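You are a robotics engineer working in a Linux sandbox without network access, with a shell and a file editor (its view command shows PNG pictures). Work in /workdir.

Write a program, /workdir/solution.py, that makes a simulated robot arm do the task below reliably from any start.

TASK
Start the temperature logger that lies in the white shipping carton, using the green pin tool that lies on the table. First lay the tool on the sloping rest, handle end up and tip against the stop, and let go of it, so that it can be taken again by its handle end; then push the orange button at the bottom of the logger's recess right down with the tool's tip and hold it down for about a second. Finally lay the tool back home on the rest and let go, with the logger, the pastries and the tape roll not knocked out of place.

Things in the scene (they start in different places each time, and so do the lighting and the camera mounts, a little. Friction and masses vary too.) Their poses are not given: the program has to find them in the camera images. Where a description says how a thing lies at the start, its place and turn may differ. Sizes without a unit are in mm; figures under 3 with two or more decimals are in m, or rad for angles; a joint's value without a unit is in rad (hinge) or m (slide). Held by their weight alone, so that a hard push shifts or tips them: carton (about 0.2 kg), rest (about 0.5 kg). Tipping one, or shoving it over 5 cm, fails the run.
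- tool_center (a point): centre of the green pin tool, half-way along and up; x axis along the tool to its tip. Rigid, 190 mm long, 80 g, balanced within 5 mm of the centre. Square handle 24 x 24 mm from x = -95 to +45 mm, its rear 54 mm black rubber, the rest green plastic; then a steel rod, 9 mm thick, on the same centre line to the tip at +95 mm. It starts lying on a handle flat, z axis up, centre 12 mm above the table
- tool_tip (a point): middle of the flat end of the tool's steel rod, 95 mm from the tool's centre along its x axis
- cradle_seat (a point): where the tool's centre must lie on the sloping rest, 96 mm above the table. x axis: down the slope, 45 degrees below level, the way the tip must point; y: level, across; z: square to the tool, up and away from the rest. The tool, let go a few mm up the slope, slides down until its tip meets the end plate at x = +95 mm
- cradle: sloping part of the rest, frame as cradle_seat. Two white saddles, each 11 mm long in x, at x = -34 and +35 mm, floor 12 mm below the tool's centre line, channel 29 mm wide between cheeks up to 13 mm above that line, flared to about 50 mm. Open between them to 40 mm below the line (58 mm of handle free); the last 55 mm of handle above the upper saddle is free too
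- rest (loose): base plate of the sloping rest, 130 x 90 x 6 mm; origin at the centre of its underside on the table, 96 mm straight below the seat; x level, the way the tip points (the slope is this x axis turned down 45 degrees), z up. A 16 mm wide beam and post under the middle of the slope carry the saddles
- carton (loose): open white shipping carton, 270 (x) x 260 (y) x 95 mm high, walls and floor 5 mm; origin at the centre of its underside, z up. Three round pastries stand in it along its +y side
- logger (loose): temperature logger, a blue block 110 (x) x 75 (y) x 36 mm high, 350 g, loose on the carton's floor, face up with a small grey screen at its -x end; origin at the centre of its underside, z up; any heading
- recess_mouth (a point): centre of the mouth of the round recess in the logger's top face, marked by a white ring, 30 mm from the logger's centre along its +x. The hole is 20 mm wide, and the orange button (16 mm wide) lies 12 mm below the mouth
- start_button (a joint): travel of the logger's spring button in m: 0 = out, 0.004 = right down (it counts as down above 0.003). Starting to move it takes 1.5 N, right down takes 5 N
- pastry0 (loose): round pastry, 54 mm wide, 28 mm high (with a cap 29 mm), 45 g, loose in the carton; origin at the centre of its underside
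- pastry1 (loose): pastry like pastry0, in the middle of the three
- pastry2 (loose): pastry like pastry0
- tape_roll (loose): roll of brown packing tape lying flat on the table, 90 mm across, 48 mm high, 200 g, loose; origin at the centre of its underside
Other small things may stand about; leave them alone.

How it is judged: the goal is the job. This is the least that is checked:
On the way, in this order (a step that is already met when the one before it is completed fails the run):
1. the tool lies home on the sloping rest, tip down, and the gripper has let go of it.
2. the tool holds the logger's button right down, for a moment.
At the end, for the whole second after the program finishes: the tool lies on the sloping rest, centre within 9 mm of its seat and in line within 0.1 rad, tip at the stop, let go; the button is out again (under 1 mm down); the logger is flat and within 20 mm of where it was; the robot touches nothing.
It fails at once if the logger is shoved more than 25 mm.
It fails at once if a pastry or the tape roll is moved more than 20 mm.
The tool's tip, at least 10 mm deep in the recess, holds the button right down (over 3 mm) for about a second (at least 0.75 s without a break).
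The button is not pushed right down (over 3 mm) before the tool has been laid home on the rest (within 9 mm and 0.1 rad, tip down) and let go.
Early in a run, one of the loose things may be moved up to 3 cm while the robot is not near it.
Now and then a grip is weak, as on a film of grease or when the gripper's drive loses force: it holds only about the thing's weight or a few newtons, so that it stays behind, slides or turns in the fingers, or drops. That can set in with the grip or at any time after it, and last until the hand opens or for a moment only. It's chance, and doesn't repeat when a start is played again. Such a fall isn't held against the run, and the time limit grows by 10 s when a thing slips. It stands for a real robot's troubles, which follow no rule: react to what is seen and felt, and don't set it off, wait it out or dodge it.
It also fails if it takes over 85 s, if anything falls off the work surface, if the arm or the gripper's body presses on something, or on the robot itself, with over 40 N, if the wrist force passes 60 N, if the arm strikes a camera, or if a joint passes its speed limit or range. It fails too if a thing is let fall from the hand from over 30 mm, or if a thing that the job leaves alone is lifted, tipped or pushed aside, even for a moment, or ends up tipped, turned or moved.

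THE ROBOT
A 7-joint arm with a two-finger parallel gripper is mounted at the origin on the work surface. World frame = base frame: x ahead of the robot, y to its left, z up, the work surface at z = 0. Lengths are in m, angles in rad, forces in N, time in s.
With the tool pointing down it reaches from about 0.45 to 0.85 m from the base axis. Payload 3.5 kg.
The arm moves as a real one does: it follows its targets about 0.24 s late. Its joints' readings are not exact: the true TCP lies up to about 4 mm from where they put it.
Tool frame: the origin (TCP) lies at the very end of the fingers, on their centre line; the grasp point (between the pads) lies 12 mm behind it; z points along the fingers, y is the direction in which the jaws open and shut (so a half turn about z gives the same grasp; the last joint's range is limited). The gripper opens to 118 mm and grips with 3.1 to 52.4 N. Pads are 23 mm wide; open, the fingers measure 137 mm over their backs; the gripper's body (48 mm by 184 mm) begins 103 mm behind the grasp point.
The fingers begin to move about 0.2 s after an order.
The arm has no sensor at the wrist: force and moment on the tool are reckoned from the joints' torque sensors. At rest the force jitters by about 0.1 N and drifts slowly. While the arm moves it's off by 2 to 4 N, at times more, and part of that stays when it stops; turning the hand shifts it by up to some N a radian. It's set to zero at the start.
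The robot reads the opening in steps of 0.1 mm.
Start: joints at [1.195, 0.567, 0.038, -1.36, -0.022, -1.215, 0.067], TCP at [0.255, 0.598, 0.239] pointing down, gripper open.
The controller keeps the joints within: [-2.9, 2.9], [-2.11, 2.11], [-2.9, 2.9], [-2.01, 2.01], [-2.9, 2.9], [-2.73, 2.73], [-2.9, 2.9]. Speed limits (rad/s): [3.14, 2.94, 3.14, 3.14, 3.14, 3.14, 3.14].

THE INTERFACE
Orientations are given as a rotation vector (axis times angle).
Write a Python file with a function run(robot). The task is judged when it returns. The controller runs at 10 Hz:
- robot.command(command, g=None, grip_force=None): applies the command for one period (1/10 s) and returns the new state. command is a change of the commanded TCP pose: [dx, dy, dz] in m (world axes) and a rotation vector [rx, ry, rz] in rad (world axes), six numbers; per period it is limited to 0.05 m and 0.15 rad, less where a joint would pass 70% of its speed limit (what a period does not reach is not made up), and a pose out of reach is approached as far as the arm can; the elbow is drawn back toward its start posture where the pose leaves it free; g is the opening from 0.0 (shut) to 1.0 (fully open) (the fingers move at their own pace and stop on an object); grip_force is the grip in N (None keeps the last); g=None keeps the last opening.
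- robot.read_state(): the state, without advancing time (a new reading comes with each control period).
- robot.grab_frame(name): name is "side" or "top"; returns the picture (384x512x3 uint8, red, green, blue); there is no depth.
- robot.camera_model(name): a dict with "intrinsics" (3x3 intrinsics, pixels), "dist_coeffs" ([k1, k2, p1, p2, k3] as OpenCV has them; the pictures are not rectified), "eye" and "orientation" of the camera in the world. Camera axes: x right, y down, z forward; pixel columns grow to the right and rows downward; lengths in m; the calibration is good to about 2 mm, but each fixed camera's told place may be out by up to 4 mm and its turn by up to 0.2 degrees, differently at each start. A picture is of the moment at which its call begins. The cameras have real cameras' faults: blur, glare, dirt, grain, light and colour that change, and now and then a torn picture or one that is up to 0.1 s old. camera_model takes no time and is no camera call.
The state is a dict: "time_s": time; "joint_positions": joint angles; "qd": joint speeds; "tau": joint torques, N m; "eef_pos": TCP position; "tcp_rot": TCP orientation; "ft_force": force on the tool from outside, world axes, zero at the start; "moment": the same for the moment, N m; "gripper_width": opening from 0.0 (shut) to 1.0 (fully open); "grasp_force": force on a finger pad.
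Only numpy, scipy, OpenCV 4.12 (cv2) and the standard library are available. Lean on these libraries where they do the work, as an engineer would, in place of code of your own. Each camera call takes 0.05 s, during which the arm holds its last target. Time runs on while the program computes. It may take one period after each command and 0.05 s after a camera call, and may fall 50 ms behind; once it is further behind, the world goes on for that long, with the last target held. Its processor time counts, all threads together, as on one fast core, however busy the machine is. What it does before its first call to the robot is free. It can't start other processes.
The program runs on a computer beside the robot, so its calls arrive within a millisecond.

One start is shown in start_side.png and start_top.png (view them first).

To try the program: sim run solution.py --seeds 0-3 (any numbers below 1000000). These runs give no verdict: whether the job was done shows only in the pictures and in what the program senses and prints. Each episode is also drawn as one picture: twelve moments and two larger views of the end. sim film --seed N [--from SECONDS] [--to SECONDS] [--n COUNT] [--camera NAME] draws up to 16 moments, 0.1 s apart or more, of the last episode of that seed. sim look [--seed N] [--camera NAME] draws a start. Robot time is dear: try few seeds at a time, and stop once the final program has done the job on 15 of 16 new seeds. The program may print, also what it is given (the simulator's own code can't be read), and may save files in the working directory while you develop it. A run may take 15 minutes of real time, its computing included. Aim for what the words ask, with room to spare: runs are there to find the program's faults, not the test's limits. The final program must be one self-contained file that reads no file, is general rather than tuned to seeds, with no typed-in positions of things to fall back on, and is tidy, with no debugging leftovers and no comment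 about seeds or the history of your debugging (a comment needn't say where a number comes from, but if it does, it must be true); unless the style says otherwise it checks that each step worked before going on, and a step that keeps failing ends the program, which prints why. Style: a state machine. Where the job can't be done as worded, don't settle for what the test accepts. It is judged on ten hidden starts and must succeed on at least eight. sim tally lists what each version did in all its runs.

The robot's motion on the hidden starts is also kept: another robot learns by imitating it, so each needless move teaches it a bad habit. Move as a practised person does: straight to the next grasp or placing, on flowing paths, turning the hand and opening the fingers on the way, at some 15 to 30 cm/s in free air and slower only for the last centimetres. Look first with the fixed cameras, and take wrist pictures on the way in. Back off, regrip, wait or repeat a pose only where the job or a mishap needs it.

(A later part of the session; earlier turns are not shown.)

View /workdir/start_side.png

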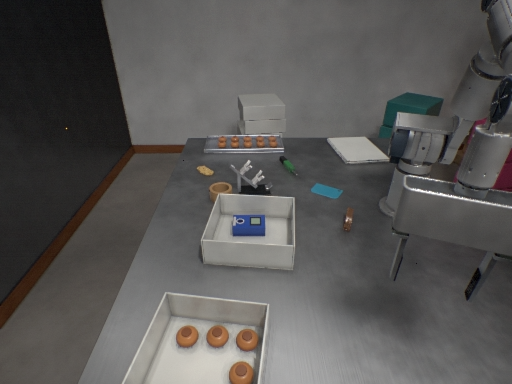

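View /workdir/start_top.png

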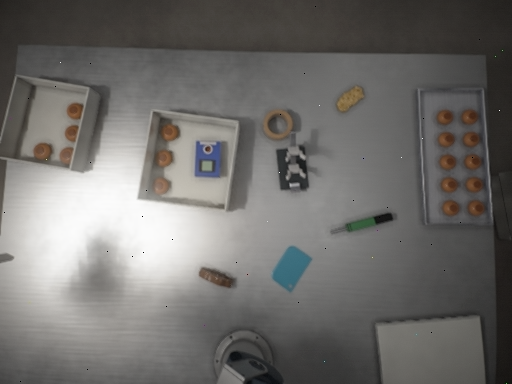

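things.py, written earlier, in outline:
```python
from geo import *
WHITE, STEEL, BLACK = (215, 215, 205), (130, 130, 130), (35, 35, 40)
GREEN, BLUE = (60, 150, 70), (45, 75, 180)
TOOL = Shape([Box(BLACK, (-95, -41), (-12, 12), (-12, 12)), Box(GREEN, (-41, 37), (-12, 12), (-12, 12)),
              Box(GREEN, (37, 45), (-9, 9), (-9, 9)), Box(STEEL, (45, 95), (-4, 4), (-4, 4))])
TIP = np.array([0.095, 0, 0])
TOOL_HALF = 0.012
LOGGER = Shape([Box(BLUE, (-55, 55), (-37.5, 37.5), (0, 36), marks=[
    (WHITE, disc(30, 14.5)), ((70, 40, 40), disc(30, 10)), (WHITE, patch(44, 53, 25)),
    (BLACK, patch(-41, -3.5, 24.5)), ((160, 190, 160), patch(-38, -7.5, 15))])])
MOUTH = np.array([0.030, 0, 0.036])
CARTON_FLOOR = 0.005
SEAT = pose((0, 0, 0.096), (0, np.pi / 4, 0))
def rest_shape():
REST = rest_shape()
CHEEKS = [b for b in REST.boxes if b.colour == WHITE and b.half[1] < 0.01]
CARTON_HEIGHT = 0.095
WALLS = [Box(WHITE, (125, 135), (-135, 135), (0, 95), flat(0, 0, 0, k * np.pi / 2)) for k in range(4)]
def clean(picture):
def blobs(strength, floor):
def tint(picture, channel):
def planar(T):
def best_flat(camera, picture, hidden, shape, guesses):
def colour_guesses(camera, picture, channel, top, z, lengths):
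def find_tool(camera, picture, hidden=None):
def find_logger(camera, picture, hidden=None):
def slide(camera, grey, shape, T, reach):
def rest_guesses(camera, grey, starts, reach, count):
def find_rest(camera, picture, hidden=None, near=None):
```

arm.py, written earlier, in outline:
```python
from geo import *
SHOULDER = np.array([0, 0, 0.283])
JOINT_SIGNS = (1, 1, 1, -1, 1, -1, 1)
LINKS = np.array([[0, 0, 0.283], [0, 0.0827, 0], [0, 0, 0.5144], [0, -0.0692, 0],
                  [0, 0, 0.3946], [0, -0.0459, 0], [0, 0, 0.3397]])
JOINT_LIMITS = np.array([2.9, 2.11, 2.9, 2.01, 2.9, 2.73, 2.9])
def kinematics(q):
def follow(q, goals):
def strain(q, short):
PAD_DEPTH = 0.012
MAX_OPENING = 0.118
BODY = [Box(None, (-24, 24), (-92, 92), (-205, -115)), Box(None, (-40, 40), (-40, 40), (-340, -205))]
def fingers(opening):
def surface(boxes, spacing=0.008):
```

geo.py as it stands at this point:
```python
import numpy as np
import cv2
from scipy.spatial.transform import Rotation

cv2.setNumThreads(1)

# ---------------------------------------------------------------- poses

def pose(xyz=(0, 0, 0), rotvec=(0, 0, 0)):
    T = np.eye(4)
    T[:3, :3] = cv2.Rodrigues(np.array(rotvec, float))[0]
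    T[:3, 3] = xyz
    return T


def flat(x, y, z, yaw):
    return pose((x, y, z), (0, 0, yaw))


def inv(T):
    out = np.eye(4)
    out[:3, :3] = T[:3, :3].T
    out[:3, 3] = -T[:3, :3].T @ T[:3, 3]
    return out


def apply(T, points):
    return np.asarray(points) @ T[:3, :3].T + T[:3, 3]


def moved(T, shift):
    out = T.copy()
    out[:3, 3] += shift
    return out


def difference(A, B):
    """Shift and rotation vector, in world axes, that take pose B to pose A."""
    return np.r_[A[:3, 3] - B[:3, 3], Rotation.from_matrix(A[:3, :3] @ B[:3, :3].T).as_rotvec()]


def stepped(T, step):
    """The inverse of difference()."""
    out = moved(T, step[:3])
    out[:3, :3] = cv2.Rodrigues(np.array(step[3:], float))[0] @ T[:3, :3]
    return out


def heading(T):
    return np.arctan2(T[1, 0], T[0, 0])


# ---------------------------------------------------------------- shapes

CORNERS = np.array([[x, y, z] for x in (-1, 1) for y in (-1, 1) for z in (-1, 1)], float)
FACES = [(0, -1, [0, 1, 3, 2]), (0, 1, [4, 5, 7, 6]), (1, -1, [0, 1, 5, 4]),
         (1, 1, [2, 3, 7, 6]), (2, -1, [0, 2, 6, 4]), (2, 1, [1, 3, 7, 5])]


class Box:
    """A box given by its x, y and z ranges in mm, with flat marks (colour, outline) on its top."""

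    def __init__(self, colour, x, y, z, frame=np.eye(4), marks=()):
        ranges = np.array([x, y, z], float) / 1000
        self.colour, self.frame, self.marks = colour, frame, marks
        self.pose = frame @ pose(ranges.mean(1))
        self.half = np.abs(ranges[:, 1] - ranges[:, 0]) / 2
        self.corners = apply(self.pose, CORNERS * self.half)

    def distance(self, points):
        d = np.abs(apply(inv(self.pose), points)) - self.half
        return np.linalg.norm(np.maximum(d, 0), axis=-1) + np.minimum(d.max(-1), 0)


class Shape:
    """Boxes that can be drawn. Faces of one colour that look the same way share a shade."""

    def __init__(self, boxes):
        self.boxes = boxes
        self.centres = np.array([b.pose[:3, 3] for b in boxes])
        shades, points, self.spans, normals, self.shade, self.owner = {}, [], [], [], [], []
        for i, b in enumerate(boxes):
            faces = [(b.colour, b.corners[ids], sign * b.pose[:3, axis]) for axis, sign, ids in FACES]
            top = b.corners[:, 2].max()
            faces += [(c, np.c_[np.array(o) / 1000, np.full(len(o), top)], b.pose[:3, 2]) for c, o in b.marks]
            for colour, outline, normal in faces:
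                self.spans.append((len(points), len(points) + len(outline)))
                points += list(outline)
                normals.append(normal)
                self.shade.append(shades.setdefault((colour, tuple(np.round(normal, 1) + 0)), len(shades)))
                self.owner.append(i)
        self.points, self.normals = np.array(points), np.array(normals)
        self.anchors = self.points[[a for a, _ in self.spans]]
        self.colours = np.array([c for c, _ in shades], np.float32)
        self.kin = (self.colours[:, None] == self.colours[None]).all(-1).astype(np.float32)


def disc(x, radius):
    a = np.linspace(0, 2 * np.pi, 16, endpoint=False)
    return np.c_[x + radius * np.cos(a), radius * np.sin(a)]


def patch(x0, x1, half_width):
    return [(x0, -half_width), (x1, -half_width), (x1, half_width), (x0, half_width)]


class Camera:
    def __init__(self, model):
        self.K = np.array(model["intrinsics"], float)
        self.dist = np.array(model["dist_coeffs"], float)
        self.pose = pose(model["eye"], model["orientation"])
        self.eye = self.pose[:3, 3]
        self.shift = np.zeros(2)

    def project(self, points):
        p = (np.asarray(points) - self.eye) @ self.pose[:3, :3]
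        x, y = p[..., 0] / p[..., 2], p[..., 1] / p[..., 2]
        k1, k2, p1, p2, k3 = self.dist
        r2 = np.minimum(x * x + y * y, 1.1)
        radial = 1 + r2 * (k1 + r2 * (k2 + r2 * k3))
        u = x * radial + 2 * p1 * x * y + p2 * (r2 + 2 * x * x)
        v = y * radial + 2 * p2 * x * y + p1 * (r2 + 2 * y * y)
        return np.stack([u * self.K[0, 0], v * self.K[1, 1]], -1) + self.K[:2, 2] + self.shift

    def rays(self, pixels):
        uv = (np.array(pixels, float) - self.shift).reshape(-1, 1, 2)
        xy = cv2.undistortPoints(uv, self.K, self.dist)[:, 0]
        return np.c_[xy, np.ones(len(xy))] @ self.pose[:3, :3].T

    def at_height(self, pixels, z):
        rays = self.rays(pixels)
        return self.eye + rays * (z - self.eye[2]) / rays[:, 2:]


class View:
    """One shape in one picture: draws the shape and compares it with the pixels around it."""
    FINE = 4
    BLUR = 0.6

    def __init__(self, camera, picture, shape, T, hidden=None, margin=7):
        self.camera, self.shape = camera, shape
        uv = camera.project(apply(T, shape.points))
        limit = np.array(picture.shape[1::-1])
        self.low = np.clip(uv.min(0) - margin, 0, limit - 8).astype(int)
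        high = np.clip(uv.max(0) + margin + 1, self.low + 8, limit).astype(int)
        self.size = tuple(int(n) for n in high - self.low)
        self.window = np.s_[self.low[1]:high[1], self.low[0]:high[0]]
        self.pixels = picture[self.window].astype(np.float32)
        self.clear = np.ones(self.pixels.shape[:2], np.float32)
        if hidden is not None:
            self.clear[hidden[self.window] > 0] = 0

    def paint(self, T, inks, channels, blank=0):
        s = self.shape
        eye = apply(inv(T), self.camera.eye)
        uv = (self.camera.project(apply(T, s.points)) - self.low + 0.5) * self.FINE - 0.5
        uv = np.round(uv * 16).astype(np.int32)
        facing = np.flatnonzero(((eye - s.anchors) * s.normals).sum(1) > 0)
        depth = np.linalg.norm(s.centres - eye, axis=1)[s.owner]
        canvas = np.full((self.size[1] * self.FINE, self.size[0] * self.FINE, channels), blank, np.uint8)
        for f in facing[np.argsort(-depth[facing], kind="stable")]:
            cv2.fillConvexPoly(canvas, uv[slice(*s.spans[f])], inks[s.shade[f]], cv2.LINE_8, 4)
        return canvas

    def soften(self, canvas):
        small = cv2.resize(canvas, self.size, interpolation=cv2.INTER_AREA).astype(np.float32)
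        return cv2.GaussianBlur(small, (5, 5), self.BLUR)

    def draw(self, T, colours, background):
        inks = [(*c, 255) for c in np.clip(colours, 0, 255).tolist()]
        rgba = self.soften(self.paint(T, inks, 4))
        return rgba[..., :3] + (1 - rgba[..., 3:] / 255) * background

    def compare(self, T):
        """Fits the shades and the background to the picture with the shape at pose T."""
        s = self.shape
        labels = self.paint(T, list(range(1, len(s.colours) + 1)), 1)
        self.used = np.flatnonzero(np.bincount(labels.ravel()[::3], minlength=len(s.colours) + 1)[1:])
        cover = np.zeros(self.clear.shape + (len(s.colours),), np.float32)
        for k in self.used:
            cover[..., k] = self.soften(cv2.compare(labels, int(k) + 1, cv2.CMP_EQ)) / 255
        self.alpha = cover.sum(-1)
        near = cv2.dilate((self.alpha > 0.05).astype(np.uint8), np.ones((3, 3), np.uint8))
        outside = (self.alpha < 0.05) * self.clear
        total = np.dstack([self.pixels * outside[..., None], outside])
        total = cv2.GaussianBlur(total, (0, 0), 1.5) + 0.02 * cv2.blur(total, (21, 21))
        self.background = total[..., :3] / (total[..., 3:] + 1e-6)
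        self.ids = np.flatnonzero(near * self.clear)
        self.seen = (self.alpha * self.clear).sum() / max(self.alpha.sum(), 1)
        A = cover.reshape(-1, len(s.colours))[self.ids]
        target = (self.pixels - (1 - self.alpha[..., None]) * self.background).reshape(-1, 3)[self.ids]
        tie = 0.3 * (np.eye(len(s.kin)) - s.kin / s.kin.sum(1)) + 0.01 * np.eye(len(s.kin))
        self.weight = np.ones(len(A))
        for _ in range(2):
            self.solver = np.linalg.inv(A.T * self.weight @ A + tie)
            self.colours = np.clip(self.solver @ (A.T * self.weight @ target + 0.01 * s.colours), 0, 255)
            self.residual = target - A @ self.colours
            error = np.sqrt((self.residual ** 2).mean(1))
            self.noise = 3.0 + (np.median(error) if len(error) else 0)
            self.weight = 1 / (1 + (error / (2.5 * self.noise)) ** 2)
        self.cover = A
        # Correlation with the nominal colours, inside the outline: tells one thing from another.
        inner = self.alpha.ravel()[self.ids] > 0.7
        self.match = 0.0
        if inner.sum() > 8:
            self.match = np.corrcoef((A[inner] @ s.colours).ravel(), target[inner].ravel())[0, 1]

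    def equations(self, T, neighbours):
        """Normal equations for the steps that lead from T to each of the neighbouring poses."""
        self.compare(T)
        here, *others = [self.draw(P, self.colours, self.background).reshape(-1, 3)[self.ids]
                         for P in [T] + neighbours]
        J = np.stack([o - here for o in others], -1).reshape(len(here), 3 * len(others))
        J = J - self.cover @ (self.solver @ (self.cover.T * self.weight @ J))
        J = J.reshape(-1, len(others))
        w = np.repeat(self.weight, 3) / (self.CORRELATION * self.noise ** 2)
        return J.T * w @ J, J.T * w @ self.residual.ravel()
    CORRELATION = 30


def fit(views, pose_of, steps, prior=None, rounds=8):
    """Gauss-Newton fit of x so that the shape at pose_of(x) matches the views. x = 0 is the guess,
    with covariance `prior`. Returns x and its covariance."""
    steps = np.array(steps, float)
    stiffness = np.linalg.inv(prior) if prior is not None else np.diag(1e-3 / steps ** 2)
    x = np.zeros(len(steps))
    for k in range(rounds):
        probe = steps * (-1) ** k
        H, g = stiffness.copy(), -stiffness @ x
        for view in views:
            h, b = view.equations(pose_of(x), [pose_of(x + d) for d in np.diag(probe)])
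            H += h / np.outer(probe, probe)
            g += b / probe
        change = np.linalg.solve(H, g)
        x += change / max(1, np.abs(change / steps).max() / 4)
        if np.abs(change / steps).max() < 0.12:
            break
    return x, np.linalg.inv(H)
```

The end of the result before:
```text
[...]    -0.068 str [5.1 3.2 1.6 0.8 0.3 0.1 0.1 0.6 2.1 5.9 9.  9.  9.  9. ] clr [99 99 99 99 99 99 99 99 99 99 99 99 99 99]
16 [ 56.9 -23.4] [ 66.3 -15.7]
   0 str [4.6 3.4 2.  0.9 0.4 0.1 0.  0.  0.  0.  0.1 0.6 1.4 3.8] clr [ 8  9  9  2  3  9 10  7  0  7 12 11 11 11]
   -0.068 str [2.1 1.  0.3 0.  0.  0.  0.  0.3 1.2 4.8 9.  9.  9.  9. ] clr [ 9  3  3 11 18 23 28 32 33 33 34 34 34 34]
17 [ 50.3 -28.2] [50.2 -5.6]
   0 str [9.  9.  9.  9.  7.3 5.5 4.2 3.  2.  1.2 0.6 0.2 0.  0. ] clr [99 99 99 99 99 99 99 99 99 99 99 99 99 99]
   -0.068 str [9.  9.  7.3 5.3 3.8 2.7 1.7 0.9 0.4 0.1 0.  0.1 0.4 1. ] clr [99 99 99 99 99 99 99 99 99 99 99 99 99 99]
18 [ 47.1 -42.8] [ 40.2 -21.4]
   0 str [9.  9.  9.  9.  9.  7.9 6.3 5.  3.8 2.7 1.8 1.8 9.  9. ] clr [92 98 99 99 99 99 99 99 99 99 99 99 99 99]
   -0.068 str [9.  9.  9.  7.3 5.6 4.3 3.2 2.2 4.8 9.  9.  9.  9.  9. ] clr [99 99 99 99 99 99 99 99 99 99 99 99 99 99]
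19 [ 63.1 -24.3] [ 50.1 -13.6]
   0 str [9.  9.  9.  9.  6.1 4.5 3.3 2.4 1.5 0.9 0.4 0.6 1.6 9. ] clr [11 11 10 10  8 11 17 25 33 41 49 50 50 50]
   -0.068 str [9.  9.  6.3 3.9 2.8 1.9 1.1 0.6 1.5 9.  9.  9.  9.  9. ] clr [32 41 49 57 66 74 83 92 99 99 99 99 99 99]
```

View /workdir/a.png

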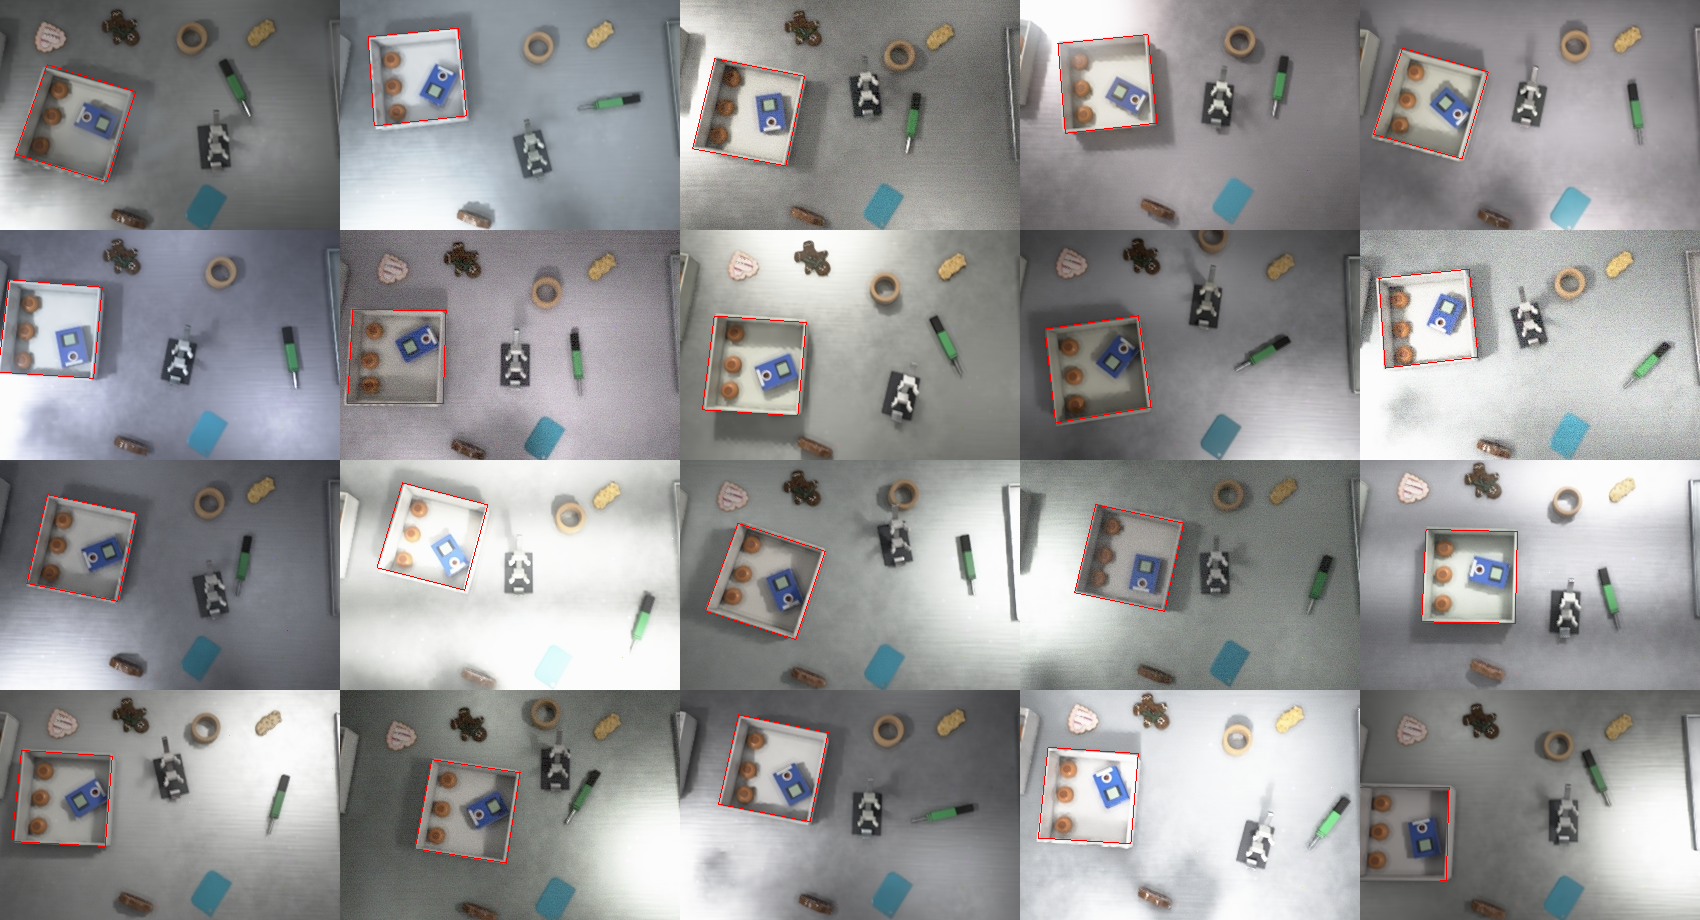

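```bash
cd /workdir; python3 - <<'E'
s=open('geo.py').read()
a=s.index("        self.weight = np.ones(len(A))"); b=s.index("        self.cover = A")
s=s[:a]+'''        self.weight = np.ones(len(A))
        for _ in range(2):
            self.solver = np.linalg.inv(A.T * self.weight @ A + tie)
            self.colours = np.clip(self.solver @ (A.T * self.weight @ target + 0.01 * s.colours), 0, 255)
            residual = target - A @ self.colours
            # Shadows and grey clutter upset brightness more than hue, so the errors are whitened.
            spread = residual.T * self.weight @ residual / (self.weight.sum() + 1) + 9 * np.eye(3)
            self.whiten = np.linalg.cholesky(np.linalg.inv(spread))
            self.residual = residual @ self.whiten
            self.weight = 1 / (1 + (self.residual ** 2).sum(1) / 6)
'''+s[b:]
s=s.replace("self.background).reshape(-1, 3)[self.ids]\n                         for P","self.background).reshape(-1, 3)[self.ids] @ self.whiten\n                         for P")
s=s.replace("w = np.repeat(self.weight, 3) / (self.CORRELATION * self.noise ** 2)","w = np.repeat(self.weight, 3) / self.CORRELATION")
s=s.replace("    CORRELATION = 30\n","").replace("    BLUR = 0.6\n","    BLUR = 0.6\n    CORRELATION = 25        # pixel errors are far from independent\n")
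open('geo.py','w').write(s)
E
cat >> arm.py <<'E'


def progress(t, duration, ramp):
    """Share of a move done after time t, with smooth speeding up and slowing down."""
    def run_up(u):
        u = max(u, 0)
        return (u - ramp / np.pi * np.sin(np.pi * u / ramp)) / 2 if u < ramp else u - ramp / 2
    t = min(t, duration)
    return (run_up(t) - run_up(t - duration + ramp)) / (duration - ramp)


class Leg:
    """One straight move of the pivot point, with a turn, bowed outwards where the elbow needs the room."""

    def __init__(self, start, goal, pivot, speed):
        self.step = difference(goal @ pose(pivot), start @ pose(pivot))
        self.length = np.linalg.norm(self.step[:3])
        cruise = max(self.length / speed, np.linalg.norm(self.step[3:]) / TURN_SPEED, 0.15)
        self.ramp = min(cruise, 0.25 + speed)
        self.duration = cruise + self.ramp
        self.begin = 0.0
        middle = stepped(start @ pose(pivot), self.step / 2) @ pose(-np.array(pivot))
        wrists = [apply(T, (0, 0, -LINKS[6, 2])) - SHOULDER for T in (start, middle, goal)]
        a, b, c = np.linalg.norm(wrists, axis=1)
        outwards = wrists[1] * (1, 1, 0) / np.hypot(*wrists[1][:2])
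        self.bow = np.r_[outwards * max(0, min(0.6, (a + c) / 2) - b) * 1.15, 0, 0, 0]

    def time_for(self, distance):
        times = np.linspace(0, self.duration, 30)
        return np.interp(distance, [self.length * progress(t, self.duration, self.ramp) for t in times], times)

    def done(self, clock):
        s = progress(clock - self.begin, self.duration, self.ramp)
        return self.step * s + self.bow * 4 * s * (1 - s)


TURN_SPEED = 0.9
FAST, NEAR, SLOW = 0.29, 0.16, 0.07
PERIOD = 0.1


class Arm:
    """Streams overlapping legs to the robot, so that the corners between them are rounded."""

    def __init__(self, robot):
        self.robot = robot
        self.state = robot.read_state()
        self.opening, self.force = None, None
        self.clock, self.sent = 0.0, self.state["time_s"]
        self.target = self.hand
        self.start()

    @property
    def hand(self):
        return pose(self.state["eef_pos"], self.state["tcp_rot"])

    @property
    def joints(self):
        return np.array(self.state["joint_positions"])

    @property
    def width(self):
        return self.state["gripper_width"] * MAX_OPENING

    @property
    def push(self):
        return np.array(self.state["ft_force"])

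    @property
    def remaining(self):
        return max([leg.begin + leg.duration for leg in self.legs], default=0) - self.clock

    def start(self, pivot=(0, 0, 0)):
        """Begins a new path at the present target. The pivot, in the hand's frame, moves in straight lines."""
        self.pivot, self.origin, self.goal, self.legs = np.array(pivot, float), self.target, self.target, []

    def add(self, goal, speed, corner=0.0):
        leg = Leg(self.goal, goal, self.pivot, speed)
        leg.begin = self.clock
        if self.legs:
            last = self.legs[-1]
            overlap = min(last.time_for(corner), leg.time_for(corner))
            leg.begin = max(self.clock, last.begin + last.duration - overlap)
        self.legs.append(leg)
        self.goal = goal

    def amend(self, goal):
        """Shifts the end of the path, starting at once."""
        leg = Leg(self.goal, goal, self.pivot, SLOW)
        leg.begin = self.clock
        self.legs.append(leg)
        self.goal = goal

    def tick(self):
        now = self.robot.read_state()["time_s"]
        self.clock += np.clip(now - self.sent, PERIOD, 1.5 * PERIOD)
        self.sent = now
        T = self.origin @ pose(self.pivot)
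        for leg in self.legs:
            T = stepped(T, leg.done(self.clock))
        self.send(T @ pose(-self.pivot))

    def send(self, target):
        g = None if self.opening is None else self.opening / MAX_OPENING
        self.state = self.robot.command(difference(target, self.target), g=g, grip_force=self.force)
        self.target = target

    def settle(self):
        """Waits until the arm has caught up, and takes where it is as its target."""
        for _ in range(8):
            before, since = self.hand, self.state["time_s"]
            self.send(self.target)
            speed = np.linalg.norm(difference(self.hand, before) * (1, 1, 1, 0.15, 0.15, 0.15))
            if speed / (self.state["time_s"] - since) < 0.008:
                break
        self.target = self.hand
        self.start()
E
cat > scene.py <<'E'
from things import *
from arm import *
# ---------------------------------------------------------------- what is known of the scene


class Scene:
    """Poses of the things as the top camera places them, and how that differs from the arm's readings."""

    def __init__(self, robot, arm):
        self.robot, self.arm = robot, arm
        self.cameras = {name: Camera(robot.camera_model(name)) for name in ("top", "side")}
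        self.top, self.side = self.cameras["top"], self.cameras["side"]
        self.tool = self.rest = self.logger = self.carton = None
        self.side_shift = {}
        self.grip = None                    # TCP pose in the tool's frame while it is held
        self.bias = np.zeros(3)             # seen position minus the arm's reading
        self.doubt = np.eye(9) * 0.0035 ** 2    # covariance of the bias and of the tool's pose in the hand

    def shoot(self, name, count=1):
        pictures = [self.robot.grab_frame(name) for _ in range(count)]
        self.arm.state = self.robot.read_state()
        return clean(pictures[0] if count == 1 else np.sort(pictures, 0)[count // 2])

    def to_arm(self, T):
        return moved(T, -self.bias)

    def hidden(self, name, point, extra=()):
        """Mask of the pixels where the arm, or a carton wall nearer than the point, is in the way."""
        camera, hand = self.cameras[name], moved(self.arm.hand, self.bias)
        ends = kinematics(self.arm.joints[None])[0][0]
        solids = [np.vstack([ends[a] + CORNERS * r, ends[b] + CORNERS * r])
                  for a, b, r in ((0, 2, 0.075), (2, 3, 0.075), (3, 4, 0.05), (4, 5, 0.045))]
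        solids += [apply(hand, b.corners) for b in BODY + fingers(self.arm.width)]
        if self.carton is not None:
            walls = [apply(self.carton, w.corners) for w in WALLS]
            solids += [w for w in walls if name == "side" and
                       np.linalg.norm(w.mean(0) - camera.eye) < np.linalg.norm(point - camera.eye) - 0.04]
        mask = np.zeros((384, 512), np.uint8)
        for corners in [*solids, *extra]:
            cv2.fillConvexPoly(mask, cv2.convexHull(np.int32(camera.project(corners) * 16)), 1, cv2.LINE_8, 4)
        return cv2.dilate(mask, np.ones((3, 3), np.uint8))

    def survey(self):
        top, side = self.shoot("top", 3), self.shoot("side", 1)
        found = [find(self.top, top) for find in (find_tool, find_rest, find_logger)]
        if any(f is None or f[1] < 0.5 for f in found):
            return False
        self.tool, self.rest, self.logger = (f[0] for f in found)
        self.carton = find_carton(self.top, top, self.logger)
        self.register(side, LOGGER, self.logger, np.zeros(2), 2.0)
        self.register(side, REST, self.rest, self.side_shift[LOGGER], 0.4)
        return True

    def register(self, picture, shape, T, guess, doubt):
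        """Finds the pixel shift that makes the side camera agree with the top camera about a thing."""
        self.side.shift = guess
        pixel = self.side.pose[:3, :2] * np.linalg.norm(T[:3, 3] - self.side.eye) / self.side.K[0, 0]
        view = View(self.side, picture, shape, T, self.hidden("side", T[:3, 3]))
        x, _ = fit([view], lambda x: moved(T, pixel @ x), (0.4, 0.4), np.eye(2) * doubt ** 2, rounds=10)
        self.side_shift[shape] = guess + self.side.project(T[:3, 3] + pixel @ x) - self.side.project(T[:3, 3])

    def aim_side(self, point):
        by_rest = np.linalg.norm(point - self.rest[:3, 3]) < np.linalg.norm(point - self.logger[:3, 3])
        self.side.shift = self.side_shift[REST if by_rest else LOGGER]

    def tool_views(self, pictures, T):
        self.aim_side(T[:3, 3])
        cheeks = [apply(self.rest, b.corners) for b in CHEEKS]
        return [View(self.cameras[name], picture, TOOL, T, self.hidden(name, T[:3, 3], cheeks))
                for name, picture in pictures.items()]

    def take(self, tool):
        """The jaws have closed on the tool: it is centred between them, and otherwise where it was seen."""
        G = inv(tool) @ moved(self.arm.hand, self.bias)
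        along, _, above = apply(G, (0, 0, -PAD_DEPTH))
        self.grip = grip(along, above, np.arctan2(G[0, 2], -G[2, 2]))
        link = np.zeros((9, 3))
        link[:3], link[[3, 5]] = np.eye(3), -tool[:3, [0, 2]].T
        own = np.array([0, 0, 0, 0.001, 0.0003, 0.001, 0.005, 0.008, 0.004])
        self.doubt = link @ self.doubt[:3, :3] @ link.T + np.diag(own ** 2)

    def held(self):
        return moved(self.arm.hand @ inv(self.grip), self.bias)

    def check_held(self, pictures):
        """Refines the bias and the grip from pictures of the tool in the resting hand."""
        T = self.held()
        drift = np.array([0.0008, 0.0008, 0.0008, 0.0007, 0, 0.0005, 0.002, 0.008, 0.002])
        views = self.tool_views(pictures, T)
        x, doubt = fit(views, lambda x: moved(T @ pose(x[3:6], x[6:]), x[:3]), [0.001] * 6 + [0.02] * 3,
                       self.doubt + np.diag(drift ** 2))
        print('  held', (x * 1e3).round(1), np.sqrt(np.diag(doubt) * 1e6).round(1), [(round(v.match, 2), round(float(v.seen), 2)) for v in views])
        self.bias, self.grip, self.doubt = self.bias + x[:3], inv(pose(x[3:6], x[6:])) @ self.grip, doubt
        return True

    def check_seated(self, pictures):
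        seat = self.rest @ SEAT
        views = self.tool_views(pictures, seat)
        x, _ = fit(views, lambda x: seat @ pose(x[:3], (0, *x[3:])), [0.001] * 3 + [0.02] * 2,
                   np.diag(np.array([0.004, 0.002, 0.002, 0.03, 0.03]) ** 2))
        print('  seated', (x * 1e3).round(1), [(round(v.match, 2), round(float(v.seen), 2)) for v in views])
        self.tool = seat
        return True

    def clearance(self, poses, points):
        """Least distance from the points, carried to each pose, to the rest, the carton and the logger."""
        world = np.stack([apply(T, points) for T in poses])
        least = np.full(len(poses), 0.05)
        for T, boxes in ((self.rest, REST.boxes), (self.carton, WALLS), (self.logger, LOGGER.boxes)):
            local = apply(inv(T), world)
            corners = np.vstack([b.corners for b in boxes])
            close = ((local > corners.min(0) - 0.02) & (local < corners.max(0) + 0.02)).all(-1)
            if close.any():
                np.minimum.at(least, np.nonzero(close)[0], np.min([b.distance(local[close]) for b in boxes], 0))
        return least
E
cat > job.py <<'E'
from scene import *
# ---------------------------------------------------------------- planning

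PICK_OPENING, RELEASE_OPENING, SLIDE_OPENING = 0.052, 0.036, 0.082
GRIP_FORCE = 45.0
HANDLE_END = -0.070
UP = np.array([0, 0, 1.0])
PICK_POINTS = surface(BODY[:1] + fingers(PICK_OPENING))
PLACE_POINTS = surface(BODY[:1] + fingers(RELEASE_OPENING))


def release_pose(rest, shallow=0.0):
    """Where the tool is let go: just over the saddles and a little up the slope. A shallow release tips it
    about the upper saddle, which spares the elbow when the rest stands close to the arm's base."""
    hinge = pose((-0.034, 0, -TOOL_HALF))
    return rest @ SEAT @ hinge @ pose(rotvec=(0, -shallow, 0)) @ inv(hinge) @ pose((-0.003, 0, 0.0015))


def crowding(clearance, wanted):
    return (np.maximum(wanted - clearance, 0) / (0.5 * wanted)) ** 2


def plan_pick(scene, joints):
    """Chooses the grip on the lying tool that suits both the pick and the laying on the rest."""
    options = []
    for lean in np.radians(np.arange(-10, 66, 5)):
        above = 0.005 + PAD_DEPTH * np.cos(lean) + 0.0115 * abs(np.sin(lean)) - TOOL_HALF
        for along, cost in ((0.012 * np.tan(lean) - 0.003, 0.0), (HANDLE_END, 0.3)):
            options += [(grip(along, above, lean), shallow, cost + 4 * shallow) for shallow in (0, 0.06, 0.12)]
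    grips, shallows, cost = map(np.array, zip(*options))
    picks = scene.tool @ grips
    places = np.array([release_pose(scene.rest, s) for s in shallows]) @ grips
    at_pick, short = follow(np.tile(joints, (len(picks), 1)), picks)
    cost += strain(at_pick, short) + strain(*follow(at_pick, places))
    cost += crowding(scene.clearance(picks, PICK_POINTS), 0.018) + crowding(scene.clearance(places, PLACE_POINTS), 0.009)
    best = np.argmin(cost)
    print('  pick', (grips[best][:3, 3] * 1e3).round(), np.degrees(np.arcsin(grips[best][0, 2])).round(), shallows[best], cost[best].round(2))
    return grips[best], shallows[best]


def upright(scene, yaw, height):
    """Pose of the tool standing with its tip `height` over the recess, turned `yaw` from the rest's heading."""
    tip = apply(scene.logger, MOUTH) + UP * height
    return flat(*tip, heading(scene.rest) + yaw) @ pose(rotvec=(0, np.pi / 2, 0)) @ pose(-TIP)


def plan_press(scene, joints, grips):
    """Chooses among grips on the handle's end, and how far to turn the hand on the way to the logger."""
    yaws = np.radians(np.arange(-100, 101, 20))
    grips, yaws = np.repeat(grips, len(yaws), 0), np.tile(yaws, len(grips))
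    seats = scene.rest @ SEAT @ grips
    presses = np.array([upright(scene, yaw, -0.016) for yaw in yaws]) @ grips
    at_seat, short = follow(np.tile(joints, (len(grips), 1)), seats)
    cost = strain(at_seat, short) + strain(*follow(at_seat, presses))
    # A hand that leans towards the top camera would hide the tool from it.
    towards = (scene.top.eye - scene.logger[:3, 3])[:2]
    cost += np.maximum(-presses[:, :2, 2] @ towards / np.linalg.norm(towards), 0)
    cost += 0.25 * np.abs(yaws) + 0.15 * np.abs(np.arctan2(grips[:, 2, 2], grips[:, 0, 2]))
    best = np.argmin(cost)
    print('  press', np.degrees(np.arcsin(grips[best][0, 2])).round(), np.degrees(yaws[best]), cost[best].round(2))
    return grips[best], yaws[best]


# ---------------------------------------------------------------- the state machine

class GiveUp(Exception):
    pass


class Job:
    def __init__(self, robot):
        self.arm = Arm(robot)
        self.scene = Scene(robot, self.arm)
        self.pressed = False

    def run(self):
        state = self.survey
        while state is not None:
            print(f"{self.arm.state['time_s']:5.1f} s  {state.__name__}")
            state = state()

    def pictures(self):
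        return {name: self.scene.shoot(name) for name in ("side", "top")}

    def travel(self):
        while self.arm.remaining > 1e-6:
            self.arm.tick()

    def close(self):
        arm = self.arm
        arm.opening, arm.force = 0.0, GRIP_FORCE
        for _ in range(12):
            arm.send(arm.target)
            if arm.state["grasp_force"] > 0.6 * GRIP_FORCE:
                break
        arm.start()

    def open(self, opening):
        arm = self.arm
        arm.opening = opening
        for _ in range(12):
            arm.send(arm.target)
            if arm.width > opening - 0.006:
                break

    def survey(self):
        if not self.scene.survey():
            raise GiveUp()
        return self.pick

    def pick(self):
        arm, scene = self.arm, self.scene
        G, self.shallow = plan_pick(scene, arm.joints)
        goal = scene.to_arm(scene.tool @ G)
        arm.opening = PICK_OPENING
        arm.start()
        arm.add(moved(goal, UP * 0.16), FAST)
        arm.add(goal, NEAR, 0.07)
        self.travel()
        self.close()
        scene.take(scene.tool)
        scene.check_held(self.pictures())
        return self.carry_to_rest

    def carry_to_rest(self):
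        arm, scene = self.arm, self.scene
        hover = moved(release_pose(scene.rest, self.shallow), UP * 0.065)
        arm.start(apply(inv(scene.grip), TIP))
        tip = apply(scene.held(), TIP)
        arm.add(moved(arm.target, UP * (0.14 - tip[2])), FAST)
        arm.add(scene.to_arm(moved(hover, UP * 0.04)) @ scene.grip, FAST, 0.05)
        arm.add(scene.to_arm(hover) @ scene.grip, NEAR, 0.04)
        self.travel()
        arm.settle()
        scene.check_held(self.pictures())
        return self.lay

    def lay(self):
        arm, scene = self.arm, self.scene
        goal = scene.to_arm(release_pose(scene.rest, self.shallow)) @ scene.grip
        arm.start()
        arm.add(goal @ pose((0, 0, -0.035)), NEAR)
        arm.add(goal, SLOW, 0.012)
        self.travel()
        arm.send(arm.target)
        self.open(RELEASE_OPENING if self.pressed else SLIDE_OPENING)
        if self.pressed:
            arm.start()
            arm.add(arm.target @ pose((0, 0, -0.06)), NEAR)
            self.travel()
        scene.check_seated(self.pictures())
        return None if self.pressed else self.regrip

    def regrip(self):
        arm, scene = self.arm, self.scene
        G, self.yaw = plan_press(scene, arm.joints, [grip(HANDLE_END, 0, a) for a in np.radians(np.arange(40, 91, 5))])
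        arm.start((0, 0, -PAD_DEPTH))
        arm.add(scene.to_arm(scene.tool) @ G, NEAR)
        self.travel()
        self.close()
        scene.take(scene.tool)
        scene.check_held(self.pictures())
        self.shallow = 0
        return self.carry_to_logger

    def carry_to_logger(self):
        arm, scene = self.arm, self.scene
        arm.start(apply(inv(scene.grip), TIP))
        arm.add(moved(arm.target, UP * 0.105), FAST)
        arm.add(scene.to_arm(upright(scene, self.yaw, 0.095)) @ scene.grip, FAST, 0.04)
        arm.add(scene.to_arm(upright(scene, self.yaw, 0.015)) @ scene.grip, NEAR, 0.03)
        self.travel()
        arm.settle()
        scene.check_held(self.pictures())
        return self.press

    def press(self):
        arm, scene = self.arm, self.scene
        base = arm.push
        arm.start(apply(inv(scene.grip), TIP))
        arm.add(scene.to_arm(upright(scene, self.yaw, 0.003)) @ scene.grip, SLOW)
        arm.add(scene.to_arm(upright(scene, self.yaw, -0.011)) @ scene.grip, 0.04, 0.002)
        self.travel()
        mouth = apply(scene.logger, MOUTH)
        for k in range(40):
            f = arm.push - base
            print('   ', ((apply(scene.held(), TIP) - mouth) * 1e3).round(1), ((arm.target - arm.hand)[:3, 3] * 1e3).round(1), f.round(1))
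            if f[2] > 10 or k > 25: break
            arm.send(moved(arm.target, -UP * 0.0006))
        for k in range(10):
            arm.send(arm.target)
            print('  h', ((apply(scene.held(), TIP) - mouth) * 1e3).round(1), ((arm.target - arm.hand)[:3, 3] * 1e3).round(1), (arm.push - base).round(1))
        self.pictures()
        self.pressed = True
        return self.carry_to_rest


def run(robot):
    Job(robot).run()
E
cat > rec.py <<'E'

import pickle as _pk
_run = run
class _Rec:
    def __init__(s, r): s.r, s.log = r, []
    def command(s, c, g=None, grip_force=None):
        st = s.r.command(c, g=g, grip_force=grip_force); s.log.append(('cmd', np.array(c), g, st)); return st
    def read_state(s):
        st = s.r.read_state(); s.log.append(('state', st)); return st
    def grab_frame(s, n):
        f = s.r.grab_frame(n); s.log.append(('frame', n, f)); return f
    def camera_model(s, n):
        m = s.r.camera_model(n); s.log.append(('model', n, m)); return m
def run(robot):
    np.set_printoptions(suppress=True, linewidth=200)
    r = _Rec(robot); i = int(abs(robot.camera_model('top')['eye'][0]*1e7) % 100000); print('id', i)
    try: _run(r)
    finally: _pk.dump(r.log, open('/workdir/logs/%d.pkl' % i, 'wb'))
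E
cat > build.sh <<'E'
cat geo.py things.py arm.py scene.py job.py | grep -v -E '^from (geo|things|arm|scene) import' > cur.py
cat cur.py rec.py > dev.py
E
mkdir -p logs; sh build.sh; sim run dev.py --seeds 2
```

```text
seed 2: ran (28.35 s, 1.15 s of it while the program computed)
  peaks (forces smoothed over 0.04 s; joint_speed as a share of its limit): {'wrist_N': 48.09, 'joint_speed': 0.42}
  printed:
    id 11867
      0.0 s  survey
      0.2 s  pick
      pick [-63.   0.  -0.] 35.0 0.0 0.3
      held [-0.2  1.3 -0.1 -0.9 -0.  -0.2  0.1  7.6 -0.5] [2.3 1.6 3.6 2.4 0.3 3.6 5.4 9.5 4.4] [(np.float64(0.57), 0.62), (0.0, 0.0)]
      5.8 s  carry_to_rest
      held [ 0.8 -0.  -1.1  0.7  0.   1.  -0.2 -1.6  0.3] [1.  1.4 1.4 1.3 0.3 1.2 5.6 8.9 4.8] [(np.float64(0.83), 0.7), (0.0, 0.0)]
      8.5 s  lay
      seated [-1.3 -0.1 -0.5 -9.   4.1] [(np.float64(0.36), 0.31), (0.0, 0.0)]
     10.3 s  regrip
      press 80.0 -59.99999999999999 0.36
      held [ 0.1 -0.1 -0.  -0.1 -0.  -0.1  0.   0.8  0.1] [ 1.2  1.6  1.6  1.6  0.3  1.5  5.4 11.1  4.5] [(np.float64(0.49), 0.22), (0.0, 0.0)]
     13.0 s  carry_to_logger
      held [-0.6  0.4 -0.4 -0.2  0.   0.2 -0.  -1.4  0.3] [ 1.1  1.5  1.5  1.6  0.3  1.3  5.7 13.1  4.9] [(np.float64(0.14), 0.64), (np.float64(-0.03), 0.2)]
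     16.4 s  press
        [ 0.  -1.1 -9.6] [-0.2  1.1 -1.4] [-1.   0.7  0.6]
        [  0.1  -1.1 -10.9] [-0.2  1.1 -0.7] [-0.1  0.4 -1.3]
        [  0.2  -1.1 -11.6] [-0.3  1.  -0.6] [-0.4  0.2 -0.7]
        [  0.2  -1.  -12.2] [-0.3  1.  -0.6] [-0.1  0.  -0.4]
        [  0.2  -1.  -12.9] [-0.3  1.  -0.5] [-0.5  0.3 -0. ]
        [  0.2  -1.1 -13.5] [-0.3  1.  -0.5] [-0.9 -0.   0.2]
        [  0.2  -1.1 -14.2] [-0.3  1.  -0.4] [-0.3  0.1  0.5]
        [  0.2  -1.1 -14.8] [-0.3  1.  -0.4] [-0.1 -0.1  1.2]
        [  0.2  -1.1 -15.4] [-0.3  1.  -0.4] [0.3 0.5 1.4]
        [  0.2  -1.1 -16. ] [-0.3  1.  -0.4] [0.3 1.2 2.1]
        [  0.2  -1.1 -16.6] [-0.3  1.  -0.4] [-0.7  1.7  2.1]
        [  0.2  -1.1 -17.2] [-0.3  1.  -0.4] [-1.   1.3  1.9]
        [  0.2  -1.1 -17.8] [-0.3  1.  -0.4] [-0.7  1.6  1. ]
        [  0.2  -1.1 -18.4] [-0.3  1.  -0.4] [-0.2  0.5  1. ]
        [  0.2  -1.1 -19. ] [-0.3  1.  -0.4] [-0.7  1.3  0.6]
        [  0.2  -1.1 -19.6] [-0.3  1.  -0.4] [-0.2  1.5  1.2]
        [  0.2  -1.1 -20.2] [-0.3  1.  -0.4] [-0.7  2.1  0.8]
        [  0.2  -1.1 -20.8] [-0.3  1.  -0.4] [-1.   1.3  0.5]
        [  0.2  -1.1 -21.4] [-0.3  1.  -0.4] [-1.3  2.   0.1]
        [  0.2  -1.1 -22. ] [-0.3  1.  -0.4] [-0.8  1.6  0.7]
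        [  0.2  -1.1 -22.6] [-0.3  1.  -0.4] [-0.2  1.1  0.5]
        [  0.2  -1.1 -23.2] [-0.3  1.  -0.4] [0.5 1.5 0. ]
        [  0.2  -1.1 -23.8] [-0.3  1.  -0.4] [-0.9  1.5 -0.1]
        [  0.2  -1.1 -24.4] [-0.3  1.  -0.4] [-1.2  0.9  0.1]
        [  0.2  -1.1 -25. ] [-0.3  1.  -0.4] [-0.2  0.6  0.3]
        [  0.2  -1.1 -25.6] [-0.3  1.  -0.4] [-0.9  0.5 -0.1]
        [  0.2  -1.1 -26.2] [-0.3  1.  -0.4] [ 0.2  1.5 -0.8]
      h [  0.2  -1.1 -26.8] [-0.3  1.   0.2] [-0.6  0.4 -0.9]
      h [  0.1  -1.1 -27.2] [-0.3  1.   0.6] [-1.3  0.3 -0.9]
      h [  0.1  -1.1 -27.4] [-0.3  1.   0.8] [-1.2  0.6 -1.3]
      h [  0.2  -1.1 -27.5] [-0.3  1.   0.9] [-1.3  0.3 -1.2]
      h [  0.2  -1.1 -27.6] [-0.3  1.   1. ] [-1.   0.3 -1.2]
      h [  0.1  -1.1 -27.6] [-0.3  1.   1. ] [-1.   0.3 -1.4]
      h [  0.1  -1.1 -27.7] [-0.3  1.1  1.1] [-0.9  0.3 -1.2]
      h [  0.1  -1.1 -27.7] [-0.3  1.1  1.1] [-0.9  0.3 -1.2]
      h [  0.1  -1.1 -27.7] [-0.3  1.1  1.1] [-1.   0.1 -1.3]
      h [  0.1  -1.1 -27.8] [-0.2  1.1  1.2] [-0.9  0.3 -1.2]
     21.1 s  carry_to_rest
      held [-0.1  0.   0.2  0.2  0.   0.1  0.1  1.6  0. ] [ 1.3  1.7  1.6  1.6  0.3  1.3  6.1 14.9  5.2] [(np.float64(-0.16), 0.62), (0.0, 0.0)]
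     24.5 s  lay
      seated [-0.7  0.2 -1.1 -0.4  5. ] [(np.float64(0.17), 0.51), (0.0, 0.0)]
seed 2 drawn, picture: /workdir/pics/film_23_2.png
1 run
```

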